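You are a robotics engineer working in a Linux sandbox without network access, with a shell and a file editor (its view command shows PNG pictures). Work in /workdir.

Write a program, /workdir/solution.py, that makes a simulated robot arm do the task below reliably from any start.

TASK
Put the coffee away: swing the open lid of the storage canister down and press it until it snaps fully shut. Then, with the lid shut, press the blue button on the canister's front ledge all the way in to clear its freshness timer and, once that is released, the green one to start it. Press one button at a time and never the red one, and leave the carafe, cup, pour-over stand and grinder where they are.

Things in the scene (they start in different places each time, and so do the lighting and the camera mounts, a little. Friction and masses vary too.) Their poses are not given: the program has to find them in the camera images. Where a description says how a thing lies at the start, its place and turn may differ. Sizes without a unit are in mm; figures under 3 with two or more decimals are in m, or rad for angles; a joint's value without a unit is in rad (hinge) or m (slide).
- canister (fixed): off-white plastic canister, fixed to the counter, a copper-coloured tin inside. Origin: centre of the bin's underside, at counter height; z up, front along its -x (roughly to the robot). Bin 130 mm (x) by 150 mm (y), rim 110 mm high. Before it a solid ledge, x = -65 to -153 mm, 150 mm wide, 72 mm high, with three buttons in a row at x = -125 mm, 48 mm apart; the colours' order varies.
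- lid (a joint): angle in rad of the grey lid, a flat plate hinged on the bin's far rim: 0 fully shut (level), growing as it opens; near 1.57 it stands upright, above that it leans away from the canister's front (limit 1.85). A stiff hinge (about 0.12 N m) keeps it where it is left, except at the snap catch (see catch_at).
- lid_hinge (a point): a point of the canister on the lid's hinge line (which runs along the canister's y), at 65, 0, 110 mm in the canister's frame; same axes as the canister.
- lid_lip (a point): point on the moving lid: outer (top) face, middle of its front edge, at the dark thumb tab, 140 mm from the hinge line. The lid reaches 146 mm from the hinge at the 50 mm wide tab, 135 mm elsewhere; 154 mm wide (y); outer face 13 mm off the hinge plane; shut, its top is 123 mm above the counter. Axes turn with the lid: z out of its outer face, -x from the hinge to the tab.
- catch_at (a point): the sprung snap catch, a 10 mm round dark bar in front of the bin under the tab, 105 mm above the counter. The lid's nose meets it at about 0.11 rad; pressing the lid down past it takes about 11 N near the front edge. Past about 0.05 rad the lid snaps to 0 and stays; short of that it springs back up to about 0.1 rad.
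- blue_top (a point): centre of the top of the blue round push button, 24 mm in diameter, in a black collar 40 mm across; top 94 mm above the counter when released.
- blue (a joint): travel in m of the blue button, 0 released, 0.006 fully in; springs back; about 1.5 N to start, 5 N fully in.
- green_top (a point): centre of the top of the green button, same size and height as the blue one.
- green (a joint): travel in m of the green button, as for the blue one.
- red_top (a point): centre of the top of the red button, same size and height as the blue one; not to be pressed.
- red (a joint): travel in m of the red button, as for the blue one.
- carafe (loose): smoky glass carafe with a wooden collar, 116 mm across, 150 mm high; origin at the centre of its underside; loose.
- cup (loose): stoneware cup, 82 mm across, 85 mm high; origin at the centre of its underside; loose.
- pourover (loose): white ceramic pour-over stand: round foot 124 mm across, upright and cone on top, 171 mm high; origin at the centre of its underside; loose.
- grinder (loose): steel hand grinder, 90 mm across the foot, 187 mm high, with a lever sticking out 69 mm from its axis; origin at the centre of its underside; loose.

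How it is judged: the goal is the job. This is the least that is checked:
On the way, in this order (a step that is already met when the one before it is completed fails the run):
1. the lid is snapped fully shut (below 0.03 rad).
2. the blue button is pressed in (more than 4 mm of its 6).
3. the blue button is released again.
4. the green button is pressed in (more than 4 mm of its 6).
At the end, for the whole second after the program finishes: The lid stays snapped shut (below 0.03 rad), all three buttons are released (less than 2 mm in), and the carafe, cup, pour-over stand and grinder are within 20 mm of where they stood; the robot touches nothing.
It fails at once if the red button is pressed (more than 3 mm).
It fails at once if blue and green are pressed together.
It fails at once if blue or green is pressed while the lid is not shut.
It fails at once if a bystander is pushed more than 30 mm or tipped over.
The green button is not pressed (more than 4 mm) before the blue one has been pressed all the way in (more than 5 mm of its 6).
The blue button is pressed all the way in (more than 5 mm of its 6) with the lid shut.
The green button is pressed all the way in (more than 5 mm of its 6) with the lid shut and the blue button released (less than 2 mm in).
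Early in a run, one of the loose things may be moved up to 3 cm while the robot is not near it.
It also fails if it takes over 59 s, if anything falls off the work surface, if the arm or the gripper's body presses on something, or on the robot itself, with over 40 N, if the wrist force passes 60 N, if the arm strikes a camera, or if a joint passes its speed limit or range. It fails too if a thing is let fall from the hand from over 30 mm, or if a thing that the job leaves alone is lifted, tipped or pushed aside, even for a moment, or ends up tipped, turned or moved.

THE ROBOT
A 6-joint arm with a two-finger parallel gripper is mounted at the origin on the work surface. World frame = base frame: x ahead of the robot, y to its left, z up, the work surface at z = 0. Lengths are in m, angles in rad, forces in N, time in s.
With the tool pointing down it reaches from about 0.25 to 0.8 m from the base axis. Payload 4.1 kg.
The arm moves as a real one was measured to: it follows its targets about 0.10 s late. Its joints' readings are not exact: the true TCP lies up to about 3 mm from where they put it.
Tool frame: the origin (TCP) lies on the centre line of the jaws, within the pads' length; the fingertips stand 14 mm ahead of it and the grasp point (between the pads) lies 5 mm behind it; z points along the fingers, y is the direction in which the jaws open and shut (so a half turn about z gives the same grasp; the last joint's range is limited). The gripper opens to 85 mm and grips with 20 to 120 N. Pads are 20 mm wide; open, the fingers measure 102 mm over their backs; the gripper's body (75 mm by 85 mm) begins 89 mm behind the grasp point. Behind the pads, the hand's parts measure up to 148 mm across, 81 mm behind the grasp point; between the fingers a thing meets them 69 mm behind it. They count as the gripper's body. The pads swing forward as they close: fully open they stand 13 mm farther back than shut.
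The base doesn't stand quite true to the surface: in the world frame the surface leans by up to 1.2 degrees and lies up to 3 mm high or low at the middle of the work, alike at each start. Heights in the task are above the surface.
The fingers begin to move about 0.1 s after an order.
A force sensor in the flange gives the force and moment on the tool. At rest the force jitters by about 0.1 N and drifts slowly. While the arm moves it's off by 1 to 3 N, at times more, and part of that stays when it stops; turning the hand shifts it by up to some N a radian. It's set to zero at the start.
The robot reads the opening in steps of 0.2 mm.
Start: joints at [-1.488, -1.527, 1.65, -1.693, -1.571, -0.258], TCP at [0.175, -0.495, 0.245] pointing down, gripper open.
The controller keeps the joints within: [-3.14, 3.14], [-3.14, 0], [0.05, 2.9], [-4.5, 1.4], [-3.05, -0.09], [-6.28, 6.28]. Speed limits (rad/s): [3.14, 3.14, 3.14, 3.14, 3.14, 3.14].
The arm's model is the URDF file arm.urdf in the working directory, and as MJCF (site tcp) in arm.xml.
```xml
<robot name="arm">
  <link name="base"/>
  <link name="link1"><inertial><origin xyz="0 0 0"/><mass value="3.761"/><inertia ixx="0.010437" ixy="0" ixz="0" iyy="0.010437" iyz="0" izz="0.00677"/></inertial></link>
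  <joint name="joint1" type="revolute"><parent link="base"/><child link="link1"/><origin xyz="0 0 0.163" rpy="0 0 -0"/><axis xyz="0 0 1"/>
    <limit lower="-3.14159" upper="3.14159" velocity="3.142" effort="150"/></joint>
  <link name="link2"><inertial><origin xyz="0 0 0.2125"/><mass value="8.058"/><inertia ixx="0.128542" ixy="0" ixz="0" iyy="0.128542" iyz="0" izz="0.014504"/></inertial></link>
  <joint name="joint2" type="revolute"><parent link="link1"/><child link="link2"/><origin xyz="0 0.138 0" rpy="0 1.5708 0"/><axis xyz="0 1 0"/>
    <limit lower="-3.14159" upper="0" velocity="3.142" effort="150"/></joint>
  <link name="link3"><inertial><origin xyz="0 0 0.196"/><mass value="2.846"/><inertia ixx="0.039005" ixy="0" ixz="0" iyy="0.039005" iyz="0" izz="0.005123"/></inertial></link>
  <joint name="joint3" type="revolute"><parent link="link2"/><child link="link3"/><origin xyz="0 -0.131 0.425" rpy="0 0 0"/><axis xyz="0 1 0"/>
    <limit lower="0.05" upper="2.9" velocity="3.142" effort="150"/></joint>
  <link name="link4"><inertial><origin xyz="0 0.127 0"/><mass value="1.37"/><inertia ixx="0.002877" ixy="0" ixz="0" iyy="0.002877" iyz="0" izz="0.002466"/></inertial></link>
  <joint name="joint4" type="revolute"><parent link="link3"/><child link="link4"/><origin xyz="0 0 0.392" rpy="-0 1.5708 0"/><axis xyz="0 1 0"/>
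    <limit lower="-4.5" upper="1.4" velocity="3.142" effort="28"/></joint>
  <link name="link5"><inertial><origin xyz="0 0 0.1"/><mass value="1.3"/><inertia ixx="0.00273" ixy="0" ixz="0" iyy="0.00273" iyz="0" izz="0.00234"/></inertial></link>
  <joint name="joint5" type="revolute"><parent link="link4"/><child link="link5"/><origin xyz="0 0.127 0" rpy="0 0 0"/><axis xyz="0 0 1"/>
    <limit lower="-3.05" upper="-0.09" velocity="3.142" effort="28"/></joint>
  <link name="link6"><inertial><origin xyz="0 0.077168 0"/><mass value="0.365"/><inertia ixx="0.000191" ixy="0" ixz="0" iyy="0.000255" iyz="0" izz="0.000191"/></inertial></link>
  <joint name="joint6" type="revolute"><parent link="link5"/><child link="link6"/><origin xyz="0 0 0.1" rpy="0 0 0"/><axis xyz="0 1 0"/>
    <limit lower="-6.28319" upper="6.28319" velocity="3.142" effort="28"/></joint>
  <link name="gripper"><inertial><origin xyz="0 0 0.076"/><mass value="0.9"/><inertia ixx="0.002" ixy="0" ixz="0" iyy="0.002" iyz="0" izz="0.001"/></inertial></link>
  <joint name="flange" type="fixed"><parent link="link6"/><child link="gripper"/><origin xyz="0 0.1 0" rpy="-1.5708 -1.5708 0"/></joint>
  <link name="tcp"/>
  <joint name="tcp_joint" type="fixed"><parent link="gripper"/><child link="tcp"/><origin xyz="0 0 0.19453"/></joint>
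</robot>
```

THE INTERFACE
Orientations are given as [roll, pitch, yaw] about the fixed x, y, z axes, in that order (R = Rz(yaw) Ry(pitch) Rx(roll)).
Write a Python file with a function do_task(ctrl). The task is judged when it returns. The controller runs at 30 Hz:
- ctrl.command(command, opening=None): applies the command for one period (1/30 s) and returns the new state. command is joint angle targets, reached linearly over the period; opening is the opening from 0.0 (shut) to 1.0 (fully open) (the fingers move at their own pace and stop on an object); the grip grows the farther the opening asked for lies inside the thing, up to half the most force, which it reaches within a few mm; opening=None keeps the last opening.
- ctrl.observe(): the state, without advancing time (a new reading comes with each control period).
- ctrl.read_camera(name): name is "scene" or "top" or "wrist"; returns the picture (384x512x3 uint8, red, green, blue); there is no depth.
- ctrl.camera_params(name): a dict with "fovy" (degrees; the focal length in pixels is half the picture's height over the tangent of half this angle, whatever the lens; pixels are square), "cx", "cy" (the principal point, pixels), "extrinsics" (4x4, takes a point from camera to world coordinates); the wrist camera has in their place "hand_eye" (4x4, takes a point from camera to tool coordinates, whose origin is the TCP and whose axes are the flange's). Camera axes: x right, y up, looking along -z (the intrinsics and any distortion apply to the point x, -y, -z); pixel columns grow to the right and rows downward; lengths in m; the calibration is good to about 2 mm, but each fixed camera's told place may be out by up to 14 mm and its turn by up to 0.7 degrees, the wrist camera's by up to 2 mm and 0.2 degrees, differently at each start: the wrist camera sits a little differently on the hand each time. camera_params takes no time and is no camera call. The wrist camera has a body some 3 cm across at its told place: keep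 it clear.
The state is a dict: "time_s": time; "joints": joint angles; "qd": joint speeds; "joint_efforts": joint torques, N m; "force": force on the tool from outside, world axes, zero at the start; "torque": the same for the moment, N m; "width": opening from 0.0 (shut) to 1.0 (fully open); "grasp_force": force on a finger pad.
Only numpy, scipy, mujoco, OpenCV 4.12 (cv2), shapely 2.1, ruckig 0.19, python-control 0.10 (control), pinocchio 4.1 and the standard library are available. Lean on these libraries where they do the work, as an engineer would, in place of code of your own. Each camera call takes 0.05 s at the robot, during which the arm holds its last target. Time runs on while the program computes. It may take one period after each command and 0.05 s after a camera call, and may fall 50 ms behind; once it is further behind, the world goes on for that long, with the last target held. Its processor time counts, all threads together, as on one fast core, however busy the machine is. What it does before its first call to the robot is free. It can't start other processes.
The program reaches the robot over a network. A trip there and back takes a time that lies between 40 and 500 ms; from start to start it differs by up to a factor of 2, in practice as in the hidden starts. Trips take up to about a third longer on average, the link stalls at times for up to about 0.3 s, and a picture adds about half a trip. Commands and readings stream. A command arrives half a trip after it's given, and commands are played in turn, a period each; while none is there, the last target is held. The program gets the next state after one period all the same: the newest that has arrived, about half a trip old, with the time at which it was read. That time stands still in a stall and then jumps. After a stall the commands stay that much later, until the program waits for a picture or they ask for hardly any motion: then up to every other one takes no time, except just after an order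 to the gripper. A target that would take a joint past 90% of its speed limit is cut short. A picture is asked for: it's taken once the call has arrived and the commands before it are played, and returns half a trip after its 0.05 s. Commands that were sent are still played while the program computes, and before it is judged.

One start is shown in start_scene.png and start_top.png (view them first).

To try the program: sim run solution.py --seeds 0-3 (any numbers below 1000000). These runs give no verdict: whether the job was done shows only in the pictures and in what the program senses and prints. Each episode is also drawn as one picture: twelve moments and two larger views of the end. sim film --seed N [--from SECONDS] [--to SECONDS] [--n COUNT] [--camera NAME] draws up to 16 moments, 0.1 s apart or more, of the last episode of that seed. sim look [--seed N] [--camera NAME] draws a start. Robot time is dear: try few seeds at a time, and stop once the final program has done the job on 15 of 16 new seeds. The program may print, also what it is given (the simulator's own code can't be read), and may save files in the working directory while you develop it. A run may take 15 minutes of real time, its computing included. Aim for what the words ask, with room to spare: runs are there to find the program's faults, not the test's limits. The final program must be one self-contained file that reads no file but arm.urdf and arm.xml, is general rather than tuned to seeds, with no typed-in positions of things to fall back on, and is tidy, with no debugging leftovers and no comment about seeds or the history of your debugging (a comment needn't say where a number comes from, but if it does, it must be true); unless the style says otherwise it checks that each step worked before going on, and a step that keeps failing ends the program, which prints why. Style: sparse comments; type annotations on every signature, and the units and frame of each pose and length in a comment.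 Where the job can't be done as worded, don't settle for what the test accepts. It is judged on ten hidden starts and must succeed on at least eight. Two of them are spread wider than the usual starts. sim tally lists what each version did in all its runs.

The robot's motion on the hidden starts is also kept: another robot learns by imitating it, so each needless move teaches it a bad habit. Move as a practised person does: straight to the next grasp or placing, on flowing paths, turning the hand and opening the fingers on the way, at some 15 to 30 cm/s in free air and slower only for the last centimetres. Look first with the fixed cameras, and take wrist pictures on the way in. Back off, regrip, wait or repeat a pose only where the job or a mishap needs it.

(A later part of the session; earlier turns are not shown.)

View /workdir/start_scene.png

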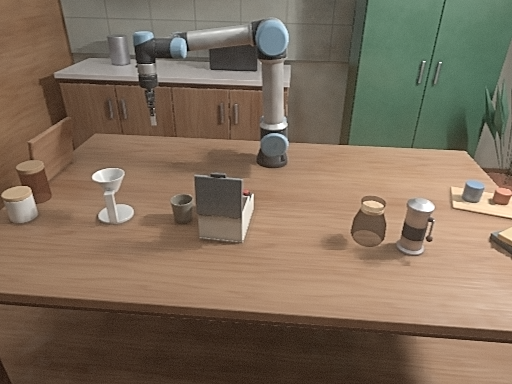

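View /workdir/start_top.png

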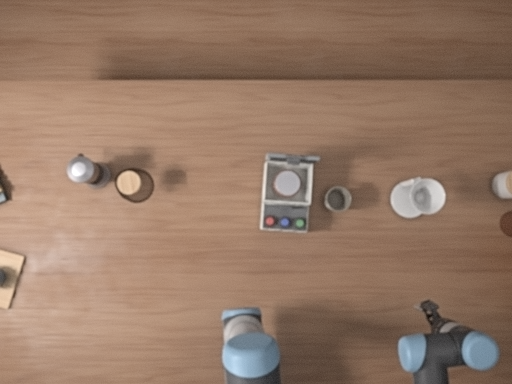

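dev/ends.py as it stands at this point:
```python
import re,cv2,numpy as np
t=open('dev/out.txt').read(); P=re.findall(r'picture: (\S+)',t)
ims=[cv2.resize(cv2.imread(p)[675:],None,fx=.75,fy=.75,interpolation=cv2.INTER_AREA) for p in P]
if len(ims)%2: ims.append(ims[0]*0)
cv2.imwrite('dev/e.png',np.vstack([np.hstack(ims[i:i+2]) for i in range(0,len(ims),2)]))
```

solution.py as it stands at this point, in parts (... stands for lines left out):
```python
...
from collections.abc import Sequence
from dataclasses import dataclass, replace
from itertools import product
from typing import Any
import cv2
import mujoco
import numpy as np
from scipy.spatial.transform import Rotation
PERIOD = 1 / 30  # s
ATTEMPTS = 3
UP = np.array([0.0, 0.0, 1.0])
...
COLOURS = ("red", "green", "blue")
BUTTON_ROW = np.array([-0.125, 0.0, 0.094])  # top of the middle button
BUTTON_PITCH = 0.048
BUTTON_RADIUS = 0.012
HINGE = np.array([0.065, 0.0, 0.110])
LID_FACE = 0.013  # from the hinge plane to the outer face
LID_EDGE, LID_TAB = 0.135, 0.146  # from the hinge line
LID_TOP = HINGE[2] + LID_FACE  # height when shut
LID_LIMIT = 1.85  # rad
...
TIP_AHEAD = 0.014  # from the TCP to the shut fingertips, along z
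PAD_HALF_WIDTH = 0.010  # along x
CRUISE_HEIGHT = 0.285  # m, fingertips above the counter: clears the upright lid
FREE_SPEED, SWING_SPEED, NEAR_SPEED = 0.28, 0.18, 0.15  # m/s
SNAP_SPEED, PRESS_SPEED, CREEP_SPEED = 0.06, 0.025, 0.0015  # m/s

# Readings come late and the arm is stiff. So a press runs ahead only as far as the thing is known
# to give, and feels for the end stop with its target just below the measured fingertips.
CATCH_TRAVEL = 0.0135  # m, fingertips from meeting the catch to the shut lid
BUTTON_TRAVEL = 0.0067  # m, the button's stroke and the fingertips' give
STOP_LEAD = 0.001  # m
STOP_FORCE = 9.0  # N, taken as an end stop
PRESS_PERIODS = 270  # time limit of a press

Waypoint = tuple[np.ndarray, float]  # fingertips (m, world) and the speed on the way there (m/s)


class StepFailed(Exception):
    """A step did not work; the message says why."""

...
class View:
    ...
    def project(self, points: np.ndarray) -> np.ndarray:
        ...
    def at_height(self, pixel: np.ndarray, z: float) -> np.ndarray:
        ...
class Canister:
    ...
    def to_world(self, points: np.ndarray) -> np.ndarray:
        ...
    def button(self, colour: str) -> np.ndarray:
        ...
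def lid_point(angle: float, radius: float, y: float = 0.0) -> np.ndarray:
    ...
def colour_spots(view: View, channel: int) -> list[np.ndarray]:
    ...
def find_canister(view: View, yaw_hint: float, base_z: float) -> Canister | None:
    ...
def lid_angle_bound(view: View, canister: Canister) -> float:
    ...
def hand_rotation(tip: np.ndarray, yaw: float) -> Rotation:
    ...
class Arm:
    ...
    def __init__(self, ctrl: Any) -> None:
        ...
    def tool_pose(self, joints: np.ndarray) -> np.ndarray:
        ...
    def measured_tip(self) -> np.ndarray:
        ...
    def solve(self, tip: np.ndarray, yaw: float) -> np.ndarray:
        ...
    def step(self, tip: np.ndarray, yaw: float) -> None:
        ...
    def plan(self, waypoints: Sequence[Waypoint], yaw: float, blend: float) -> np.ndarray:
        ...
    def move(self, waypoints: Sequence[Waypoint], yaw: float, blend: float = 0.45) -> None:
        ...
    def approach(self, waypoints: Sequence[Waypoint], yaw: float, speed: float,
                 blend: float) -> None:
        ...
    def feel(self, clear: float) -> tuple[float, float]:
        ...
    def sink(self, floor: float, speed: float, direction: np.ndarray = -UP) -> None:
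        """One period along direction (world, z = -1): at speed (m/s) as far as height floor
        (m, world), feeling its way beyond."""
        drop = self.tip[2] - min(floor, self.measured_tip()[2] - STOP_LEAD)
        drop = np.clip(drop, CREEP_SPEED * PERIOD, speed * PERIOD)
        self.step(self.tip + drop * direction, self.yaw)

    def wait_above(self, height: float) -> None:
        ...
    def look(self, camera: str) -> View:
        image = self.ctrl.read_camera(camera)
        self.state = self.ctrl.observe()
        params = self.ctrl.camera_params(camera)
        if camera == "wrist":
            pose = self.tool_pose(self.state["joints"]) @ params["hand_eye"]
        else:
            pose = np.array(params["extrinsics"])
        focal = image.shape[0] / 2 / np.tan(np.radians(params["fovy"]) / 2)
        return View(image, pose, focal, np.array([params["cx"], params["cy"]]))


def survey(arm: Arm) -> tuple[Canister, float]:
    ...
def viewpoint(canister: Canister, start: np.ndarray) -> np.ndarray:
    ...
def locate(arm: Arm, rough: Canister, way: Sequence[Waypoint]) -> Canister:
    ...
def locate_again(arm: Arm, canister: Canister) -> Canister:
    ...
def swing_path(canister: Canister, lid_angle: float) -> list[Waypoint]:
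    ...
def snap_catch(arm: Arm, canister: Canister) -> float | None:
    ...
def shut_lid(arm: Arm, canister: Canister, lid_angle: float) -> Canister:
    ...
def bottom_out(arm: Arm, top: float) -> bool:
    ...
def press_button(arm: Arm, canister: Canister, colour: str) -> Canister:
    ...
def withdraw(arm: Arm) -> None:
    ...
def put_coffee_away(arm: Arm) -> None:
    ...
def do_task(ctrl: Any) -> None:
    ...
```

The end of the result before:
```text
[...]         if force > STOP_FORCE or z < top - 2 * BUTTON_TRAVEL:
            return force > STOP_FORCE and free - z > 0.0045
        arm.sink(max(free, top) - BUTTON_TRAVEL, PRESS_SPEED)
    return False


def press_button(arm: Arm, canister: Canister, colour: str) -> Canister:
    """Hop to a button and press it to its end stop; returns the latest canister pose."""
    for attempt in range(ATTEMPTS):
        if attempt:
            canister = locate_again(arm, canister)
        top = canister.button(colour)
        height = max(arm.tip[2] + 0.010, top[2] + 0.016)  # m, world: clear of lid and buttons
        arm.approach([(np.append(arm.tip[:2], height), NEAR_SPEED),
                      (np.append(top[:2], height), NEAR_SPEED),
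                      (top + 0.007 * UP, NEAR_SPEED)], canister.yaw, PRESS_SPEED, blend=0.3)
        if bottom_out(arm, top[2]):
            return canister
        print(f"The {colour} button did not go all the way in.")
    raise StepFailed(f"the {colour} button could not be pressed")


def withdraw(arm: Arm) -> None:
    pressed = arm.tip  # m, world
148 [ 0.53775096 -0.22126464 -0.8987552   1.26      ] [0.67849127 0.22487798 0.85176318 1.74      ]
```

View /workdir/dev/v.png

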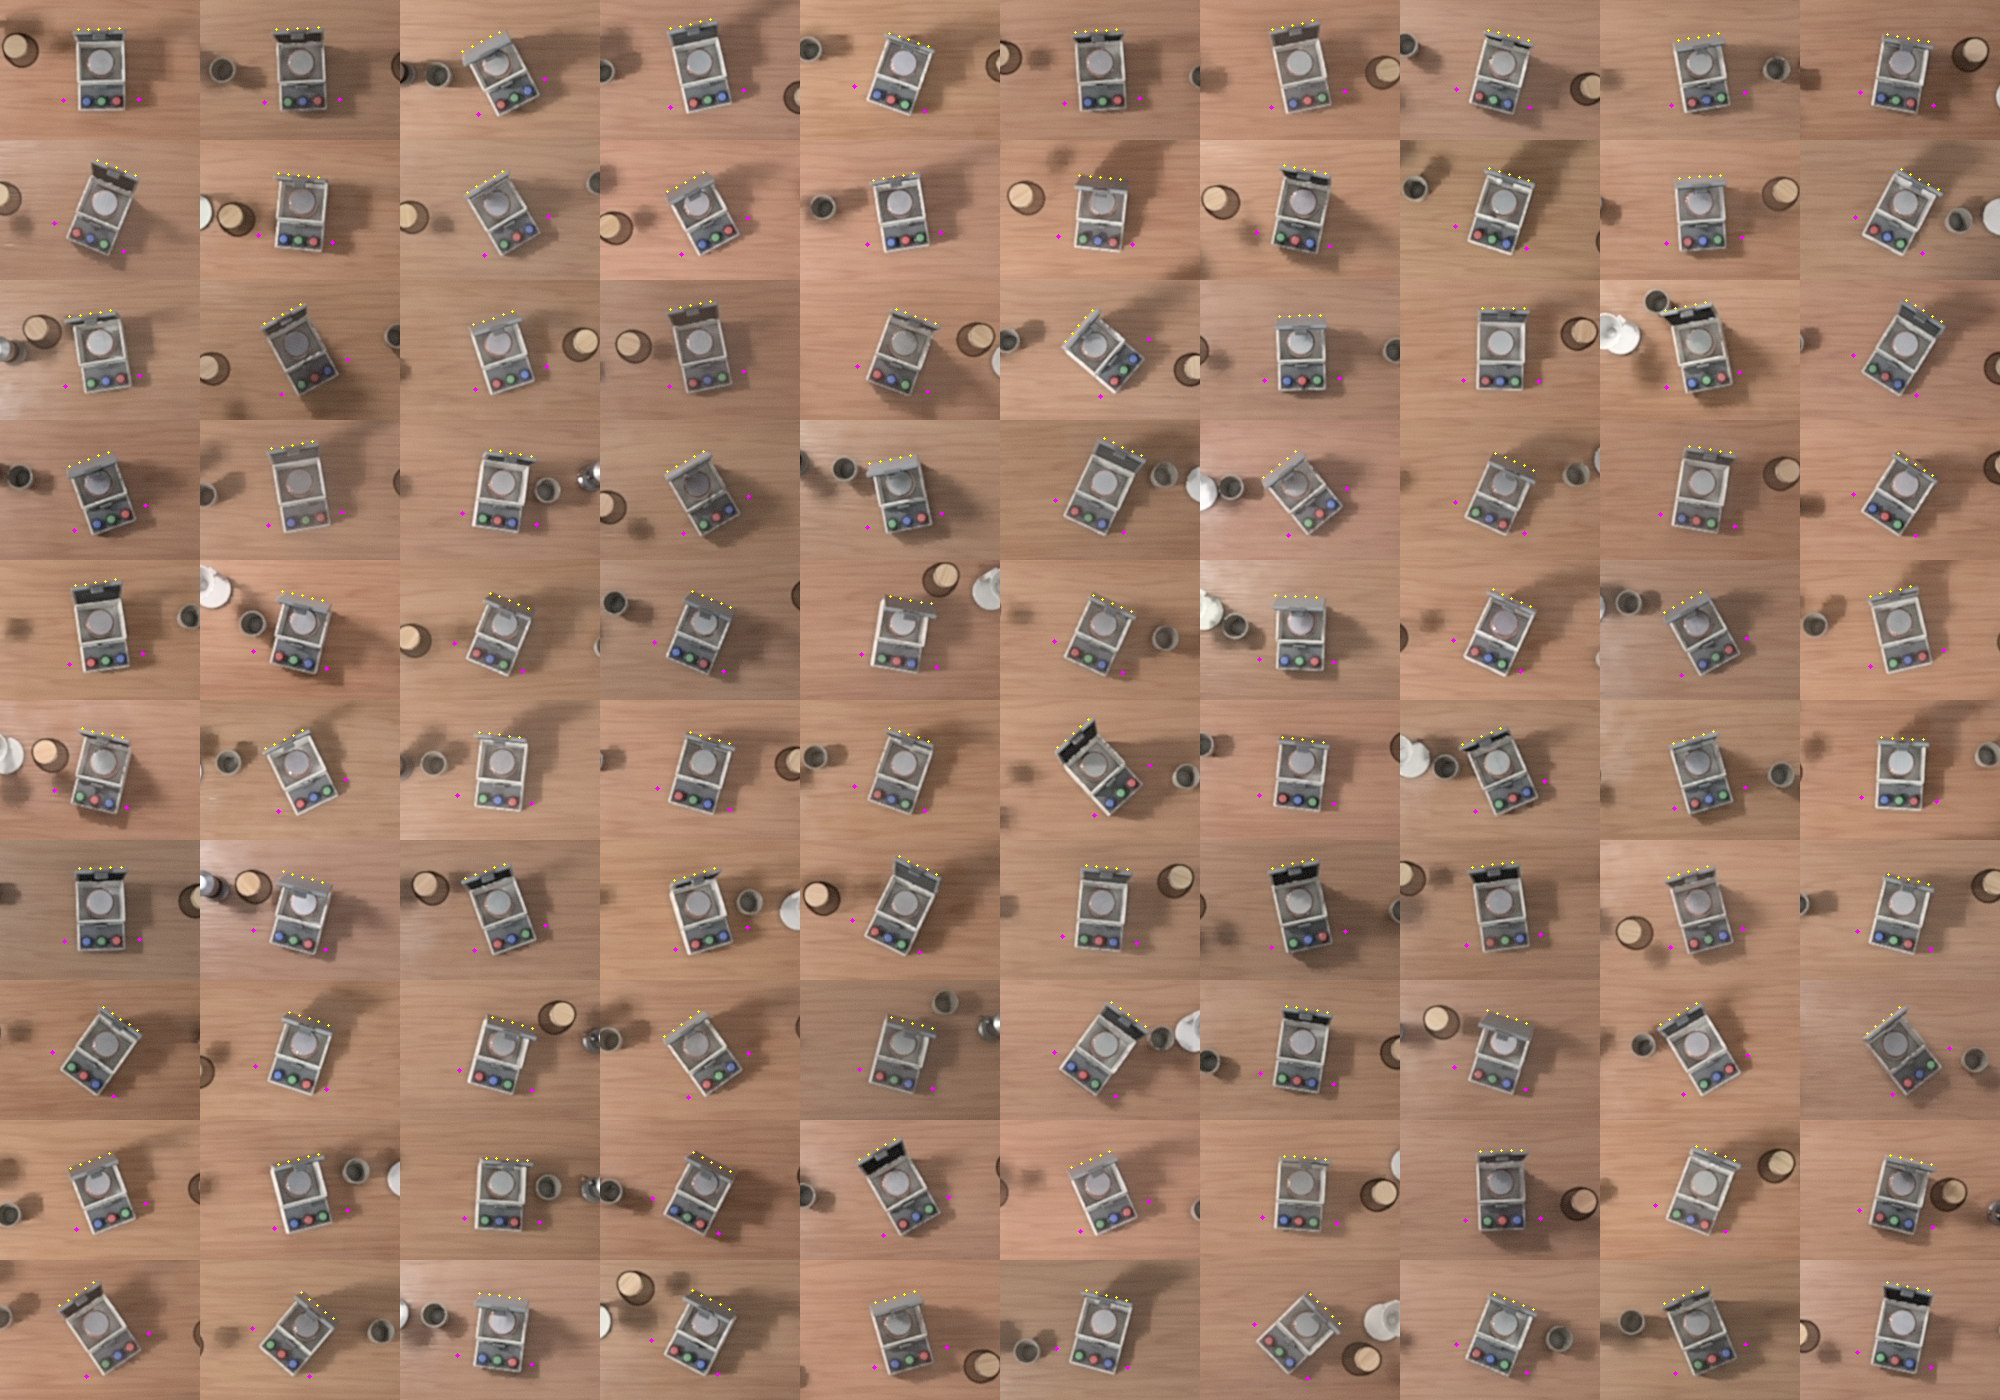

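```bash
cd /workdir; python - <<'E'
s=open('solution.py').read()
s=s.replace('''View:
        image = self.ctrl.read_camera(camera)
        self.state = self.ctrl.observe()
''','''View:
        """A picture, taken with the arm halted at its last target."""
        image = self.ctrl.read_camera(camera)
''').replace('''self.tool_pose(self.state["joints"]) @ params''','''self.tool_pose(self.joints) @ params''')
s=s.replace('''        """One period along direction (world, z = -1): at speed (m/s) as far as height floor
        (m, world), feeling its way beyond."""''','''        """One period down along direction (world, z = -1).

        Goes at speed (m/s) as far as height floor (m, world) and feels its way beyond.
        """''')
s=s.replace("of a press\n","of a press, control periods\n",1) if False else s
open('solution.py','w').write(s)
E
sim run solution.py --seeds 1000-1007 | tee dev/out.txt; python dev/ends.py
```

View /workdir/dev/e.png

```text
seed 1000: ran (12.23 s)
  peaks (forces smoothed over 0.04 s; joint_speed as a share of its limit): {'wrist_N': 21.34, 'joint_speed': 0.26}
  printed:
    Done: lid shut, blue then green pressed and released.
seed 1001: ran (12.8 s)
  peaks (forces smoothed over 0.04 s; joint_speed as a share of its limit): {'wrist_N': 19.66, 'joint_speed': 0.31}
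  printed:
    Done: lid shut, blue then green pressed and released.
seed 1002: ran (11.86 s)
  peaks (forces smoothed over 0.04 s; joint_speed as a share of its limit): {'wrist_N': 21.8, 'joint_speed': 0.2}
  printed:
    Done: lid shut, blue then green pressed and released.
seed 1003: ran (12.38 s)
  peaks (forces smoothed over 0.04 s; joint_speed as a share of its limit): {'wrist_N': 18.0, 'joint_speed': 0.22}
  printed:
    Done: lid shut, blue then green pressed and released.
seed 1004: ran (12.12 s)
  peaks (forces smoothed over 0.04 s; joint_speed as a share of its limit): {'wrist_N': 21.72, 'joint_speed': 0.2}
  printed:
    Done: lid shut, blue then green pressed and released.
seed 1005: ran (12.47 s)
  peaks (forces smoothed over 0.04 s; joint_speed as a share of its limit): {'wrist_N': 30.34, 'joint_speed': 0.24}
  printed:
    Done: lid shut, blue then green pressed and released.
seed 1006: ran (12.64 s)
  peaks (forces smoothed over 0.04 s; joint_speed as a share of its limit): {'wrist_N': 19.8, 'joint_speed': 0.24}
  printed:
    Done: lid shut, blue then green pressed and released.
seed 1007: ran (12.65 s)
  peaks (forces smoothed over 0.04 s; joint_speed as a share of its limit): {'wrist_N': 26.85, 'joint_speed': 0.26}
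  printed:
    Done: lid shut, blue then green pressed and released.
seed 1000 drawn, picture: /workdir/pics/film_26_1000.png
seed 1001 drawn, picture: /workdir/pics/film_26_1001.png
seed 1002 drawn, picture: /workdir/pics/film_26_1002.png
seed 1003 drawn, picture: /workdir/pics/film_26_1003.png
seed 1004 drawn, picture: /workdir/pics/film_26_1004.png
seed 1005 drawn, picture: /workdir/pics/film_26_1005.png
seed 1006 drawn, picture: /workdir/pics/film_26_1006.png
seed 1007 drawn, picture: /workdir/pics/film_26_1007.png
8 run
```

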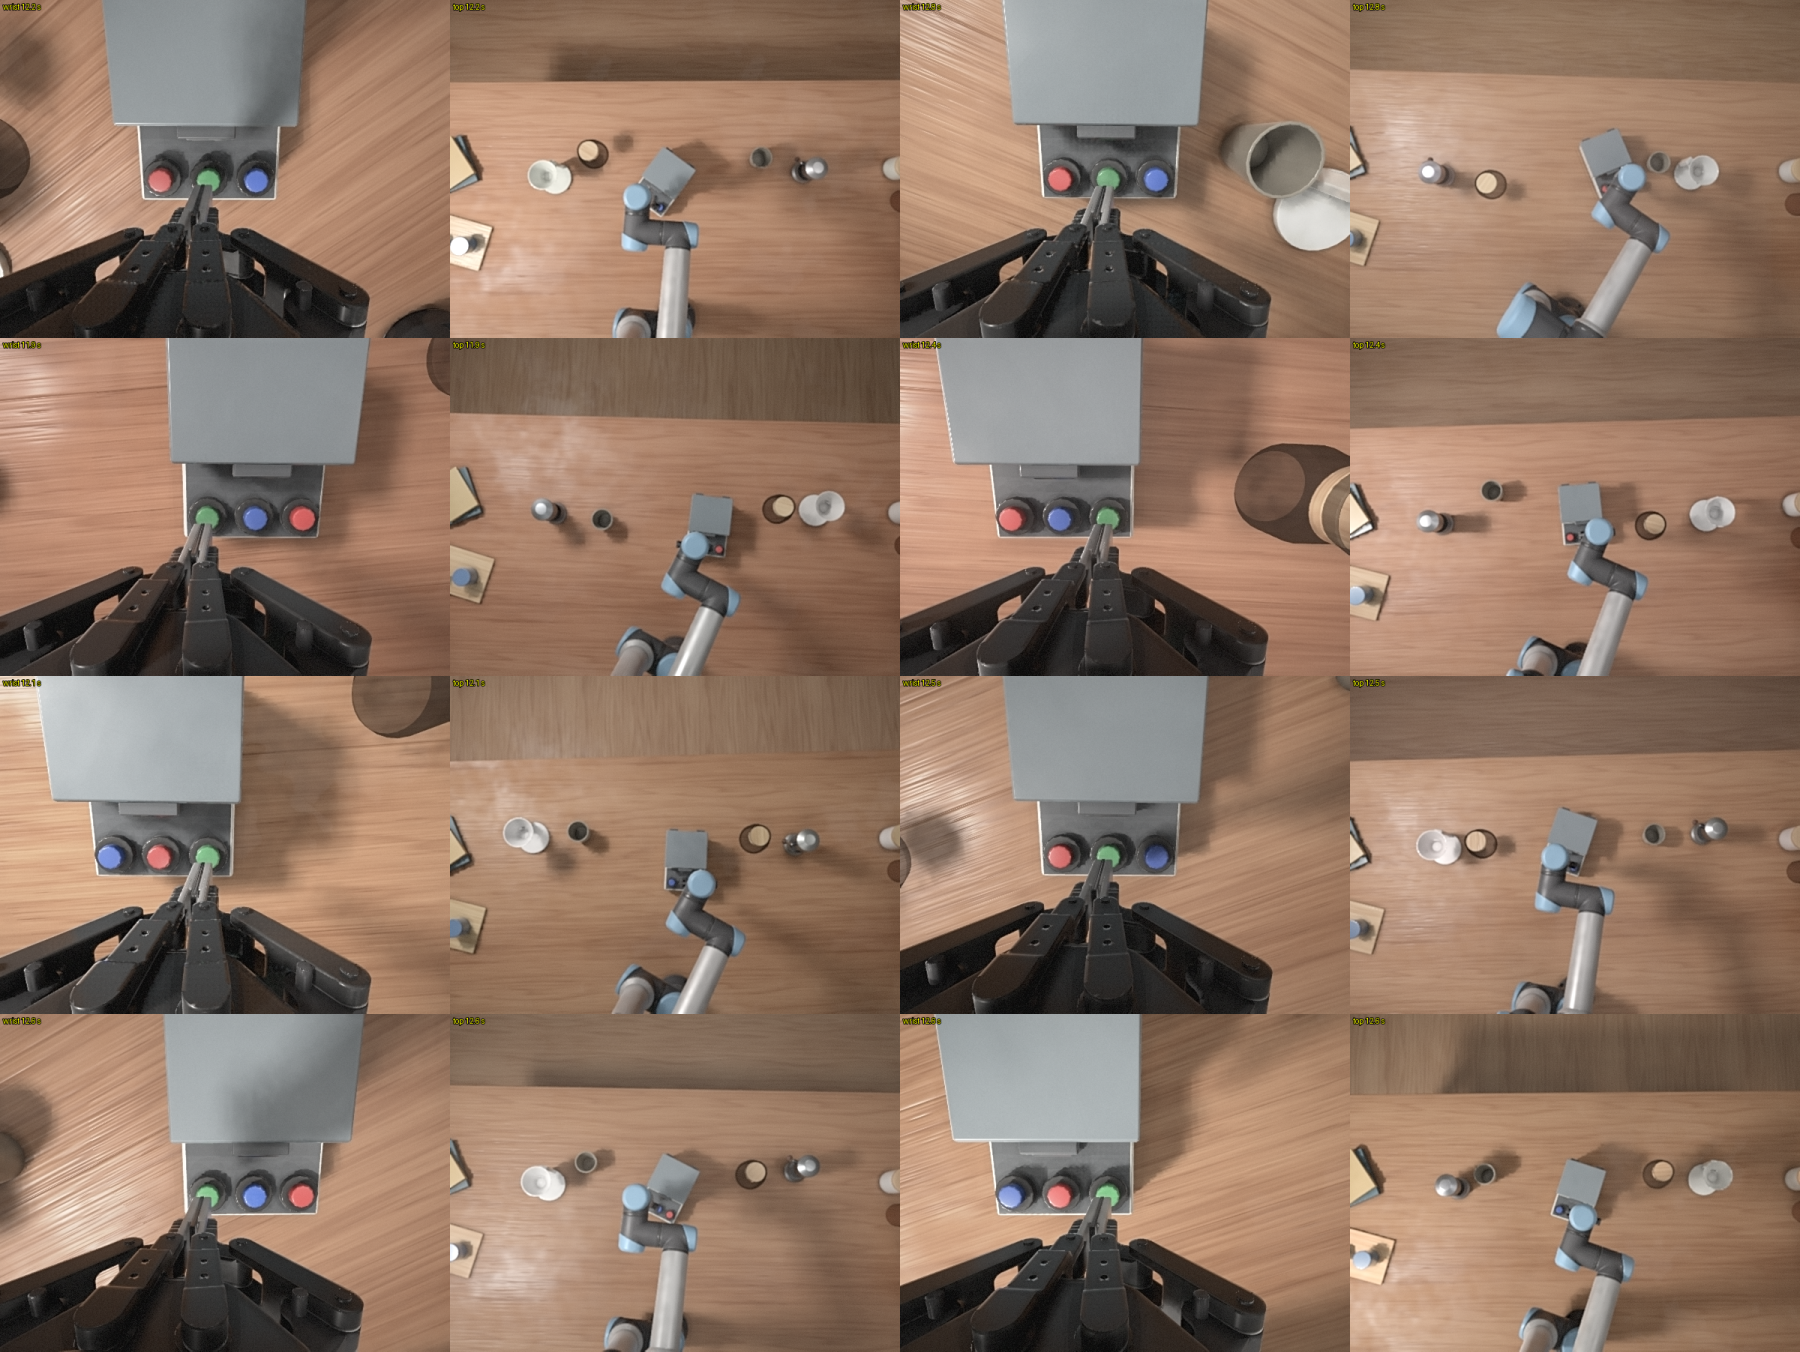

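```bash
cd /workdir; sim run solution.py --seeds 1008-1015 | tee dev/out.txt | grep -v drawn; python dev/ends.py; sim tally solution.py
python - <<'E'
import cv2,numpy as np,glob
T=[]
for s in range(1000,1016):
    f=cv2.imread(glob.glob(f'pics/film_*_{s}.png')[0]); T.append(cv2.resize(np.vstack([f[85:165,0:300],f[535:615,900:1200]]),None,fx=1.6,fy=1.6,interpolation=cv2.INTER_CUBIC))
cv2.imwrite('dev/v.png',np.vstack([np.hstack(T[i*4:i*4+4]) for i in range(4)]))
E
```

View /workdir/dev/e.png

View /workdir/dev/v.png

```text
seed 1008: ran (12.51 s)
  peaks (forces smoothed over 0.04 s; joint_speed as a share of its limit): {'wrist_N': 17.61, 'joint_speed': 0.23}
  printed:
    Done: lid shut, blue then green pressed and released.
seed 1009: ran (12.56 s)
  peaks (forces smoothed over 0.04 s; joint_speed as a share of its limit): {'wrist_N': 26.13, 'joint_speed': 0.21}
  printed:
    Done: lid shut, blue then green pressed and released.
seed 1010: ran (12.62 s)
  peaks (forces smoothed over 0.04 s; joint_speed as a share of its limit): {'wrist_N': 17.39, 'joint_speed': 0.36}
  printed:
    Done: lid shut, blue then green pressed and released.
seed 1011: ran (13.27 s)
  peaks (forces smoothed over 0.04 s; joint_speed as a share of its limit): {'wrist_N': 31.42, 'joint_speed': 0.22}
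  printed:
    Done: lid shut, blue then green pressed and released.
seed 1012: ran (12.27 s)
  peaks (forces smoothed over 0.04 s; joint_speed as a share of its limit): {'wrist_N': 19.19, 'joint_speed': 0.2}
  printed:
    Done: lid shut, blue then green pressed and released.
seed 1013: ran (12.28 s)
  peaks (forces smoothed over 0.04 s; joint_speed as a share of its limit): {'wrist_N': 18.2, 'joint_speed': 0.22}
  printed:
    Done: lid shut, blue then green pressed and released.
seed 1014: ran (12.75 s)
  peaks (forces smoothed over 0.04 s; joint_speed as a share of its limit): {'wrist_N': 19.94, 'joint_speed': 0.23}
  printed:
    Done: lid shut, blue then green pressed and released.
seed 1015: ran (11.97 s)
  peaks (forces smoothed over 0.04 s; joint_speed as a share of its limit): {'wrist_N': 33.47, 'joint_speed': 0.25}
  printed:
    Done: lid shut, blue then green pressed and released.
8 run
version 1, dev/probe.py: 1 runs, on seeds 0; peak wrist force 0 N, highest fall 0 mm, largest shift of a thing to be left alone 0 mm
version 2, dev/logged.py: 1 runs, on seeds 0; peak wrist force 60 N, highest fall 0 mm, largest shift of a thing to be left alone 0 mm
version 3, dev/logged.py: 3 runs, on seeds 0-2; peak wrist force 32 N, highest fall 0 mm, largest shift of a thing to be left alone 0 mm
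version 4, dev/logged.py: 2 runs, on seeds 0,5; peak wrist force 27 N, highest fall 0 mm, largest shift of a thing to be left alone 0 mm
version 5, dev/logged.py: 4 runs, on seeds 14,20,44,47; peak wrist force 48 N, highest fall 0 mm, largest shift of a thing to be left alone 0 mm
version 6, dev/expr.py: 2 runs, on seeds 14,47; peak wrist force 32 N, highest fall 0 mm, largest shift of a thing to be left alone 0 mm
version 7, dev/expr.py: 1 runs, on seeds 14; peak wrist force 24 N, highest fall 0 mm, largest shift of a thing to be left alone 0 mm
version 8, dev/logged.py: 4 runs, on seeds 14,34,40,47; peak wrist force 30 N, highest fall 0 mm, largest shift of a thing to be left alone 0 mm
version 9, solution.py as it stands: 16 runs, on seeds 1000-1015; peak wrist force 34 N, highest fall 0 mm, largest shift of a thing to be left alone 0 mm
```

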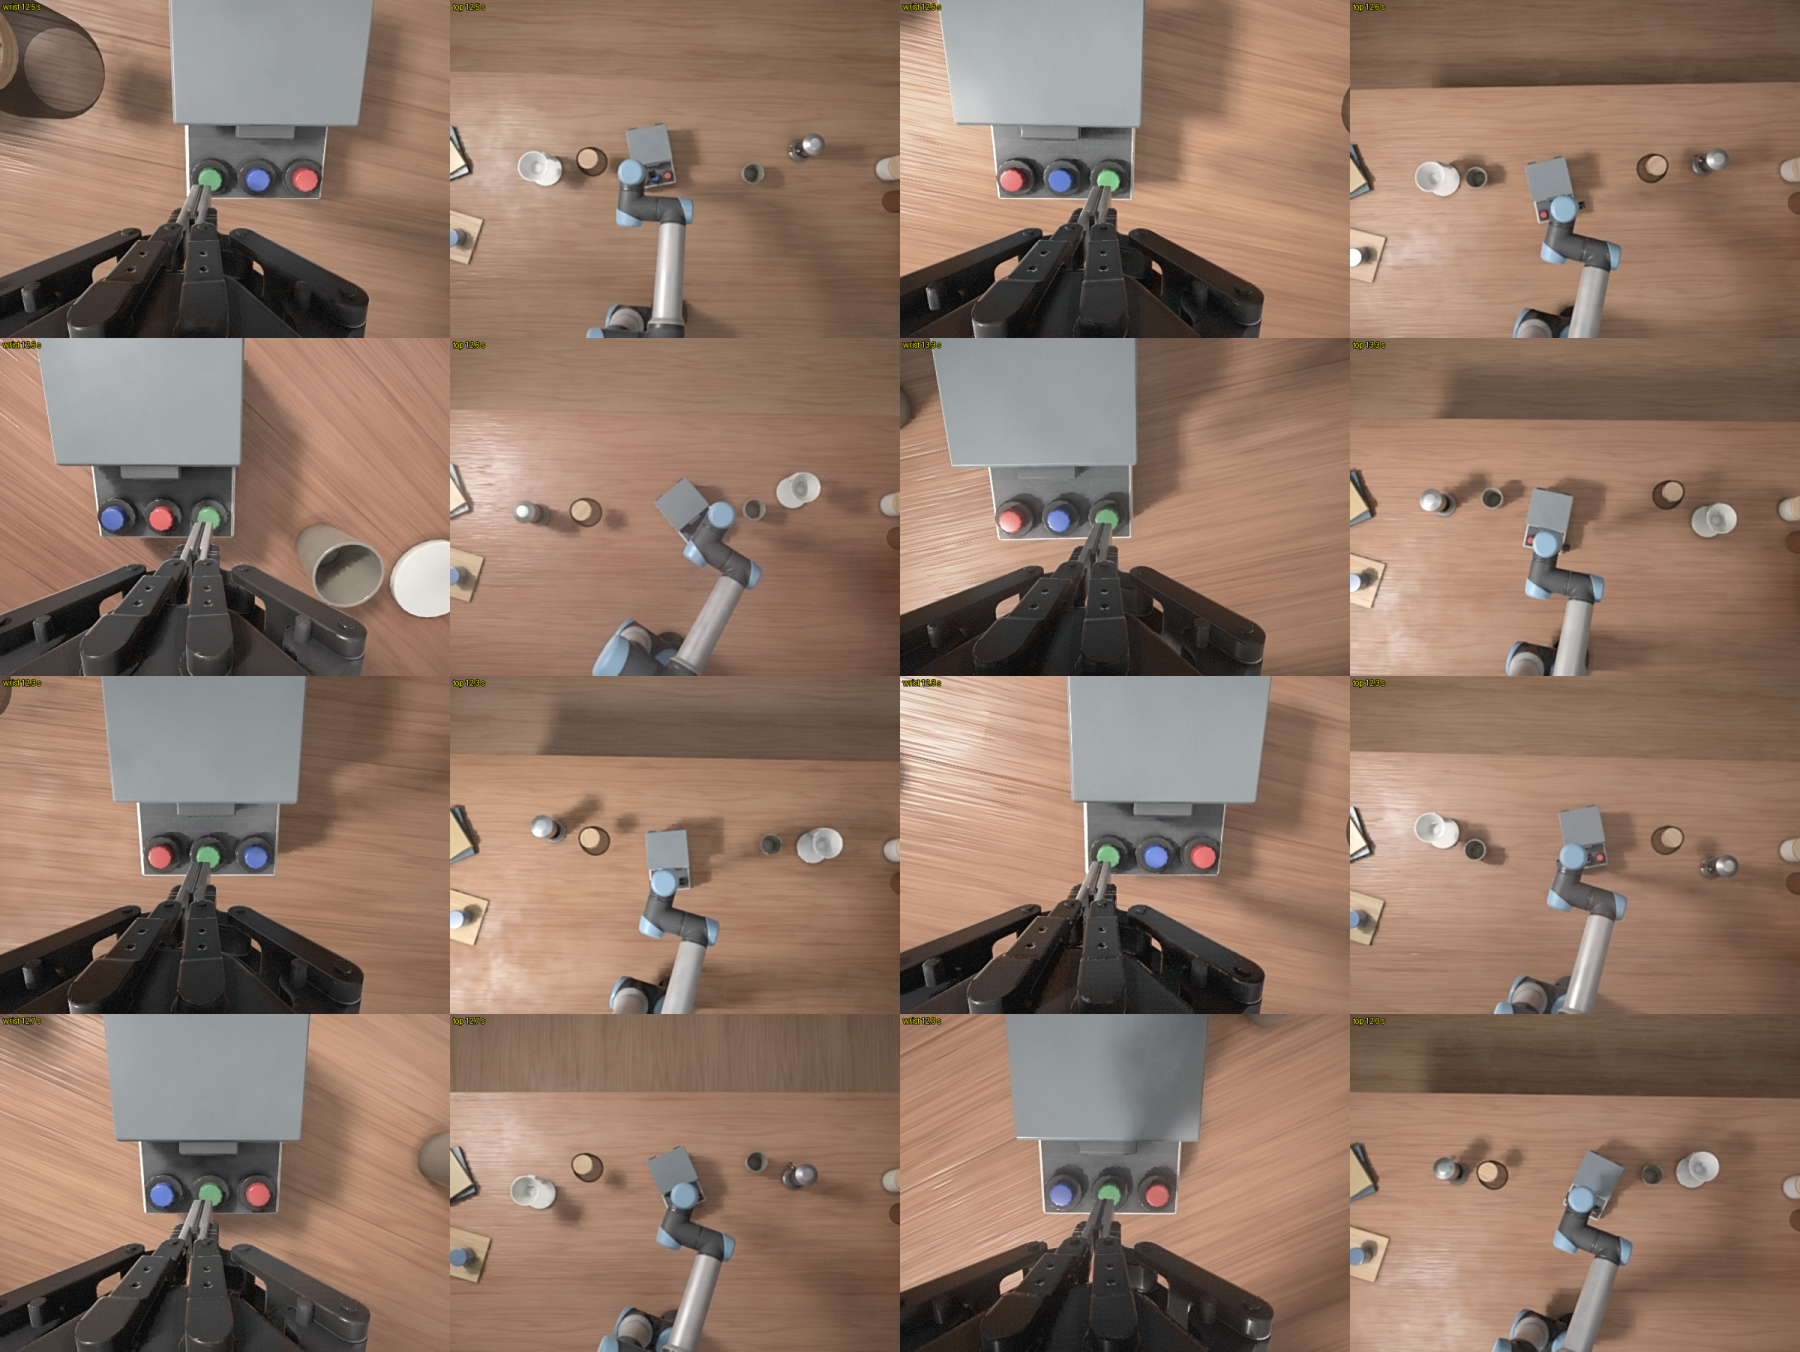

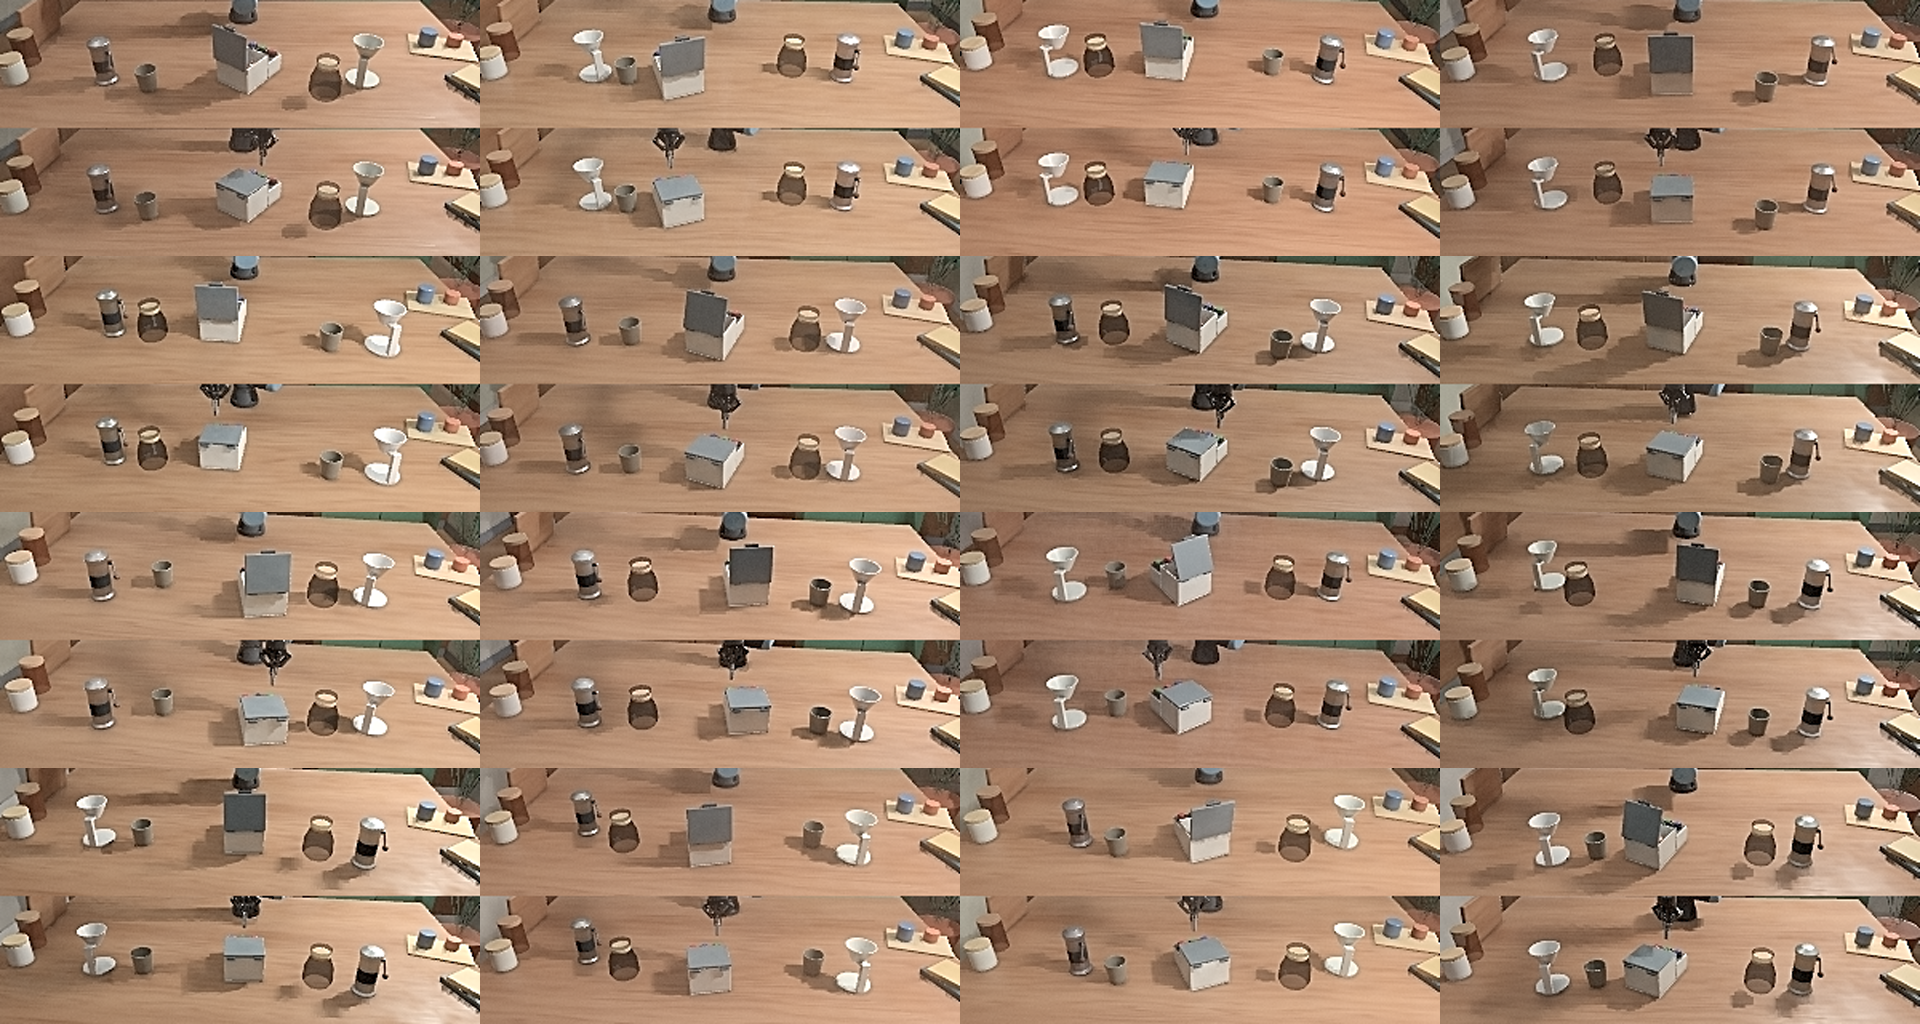

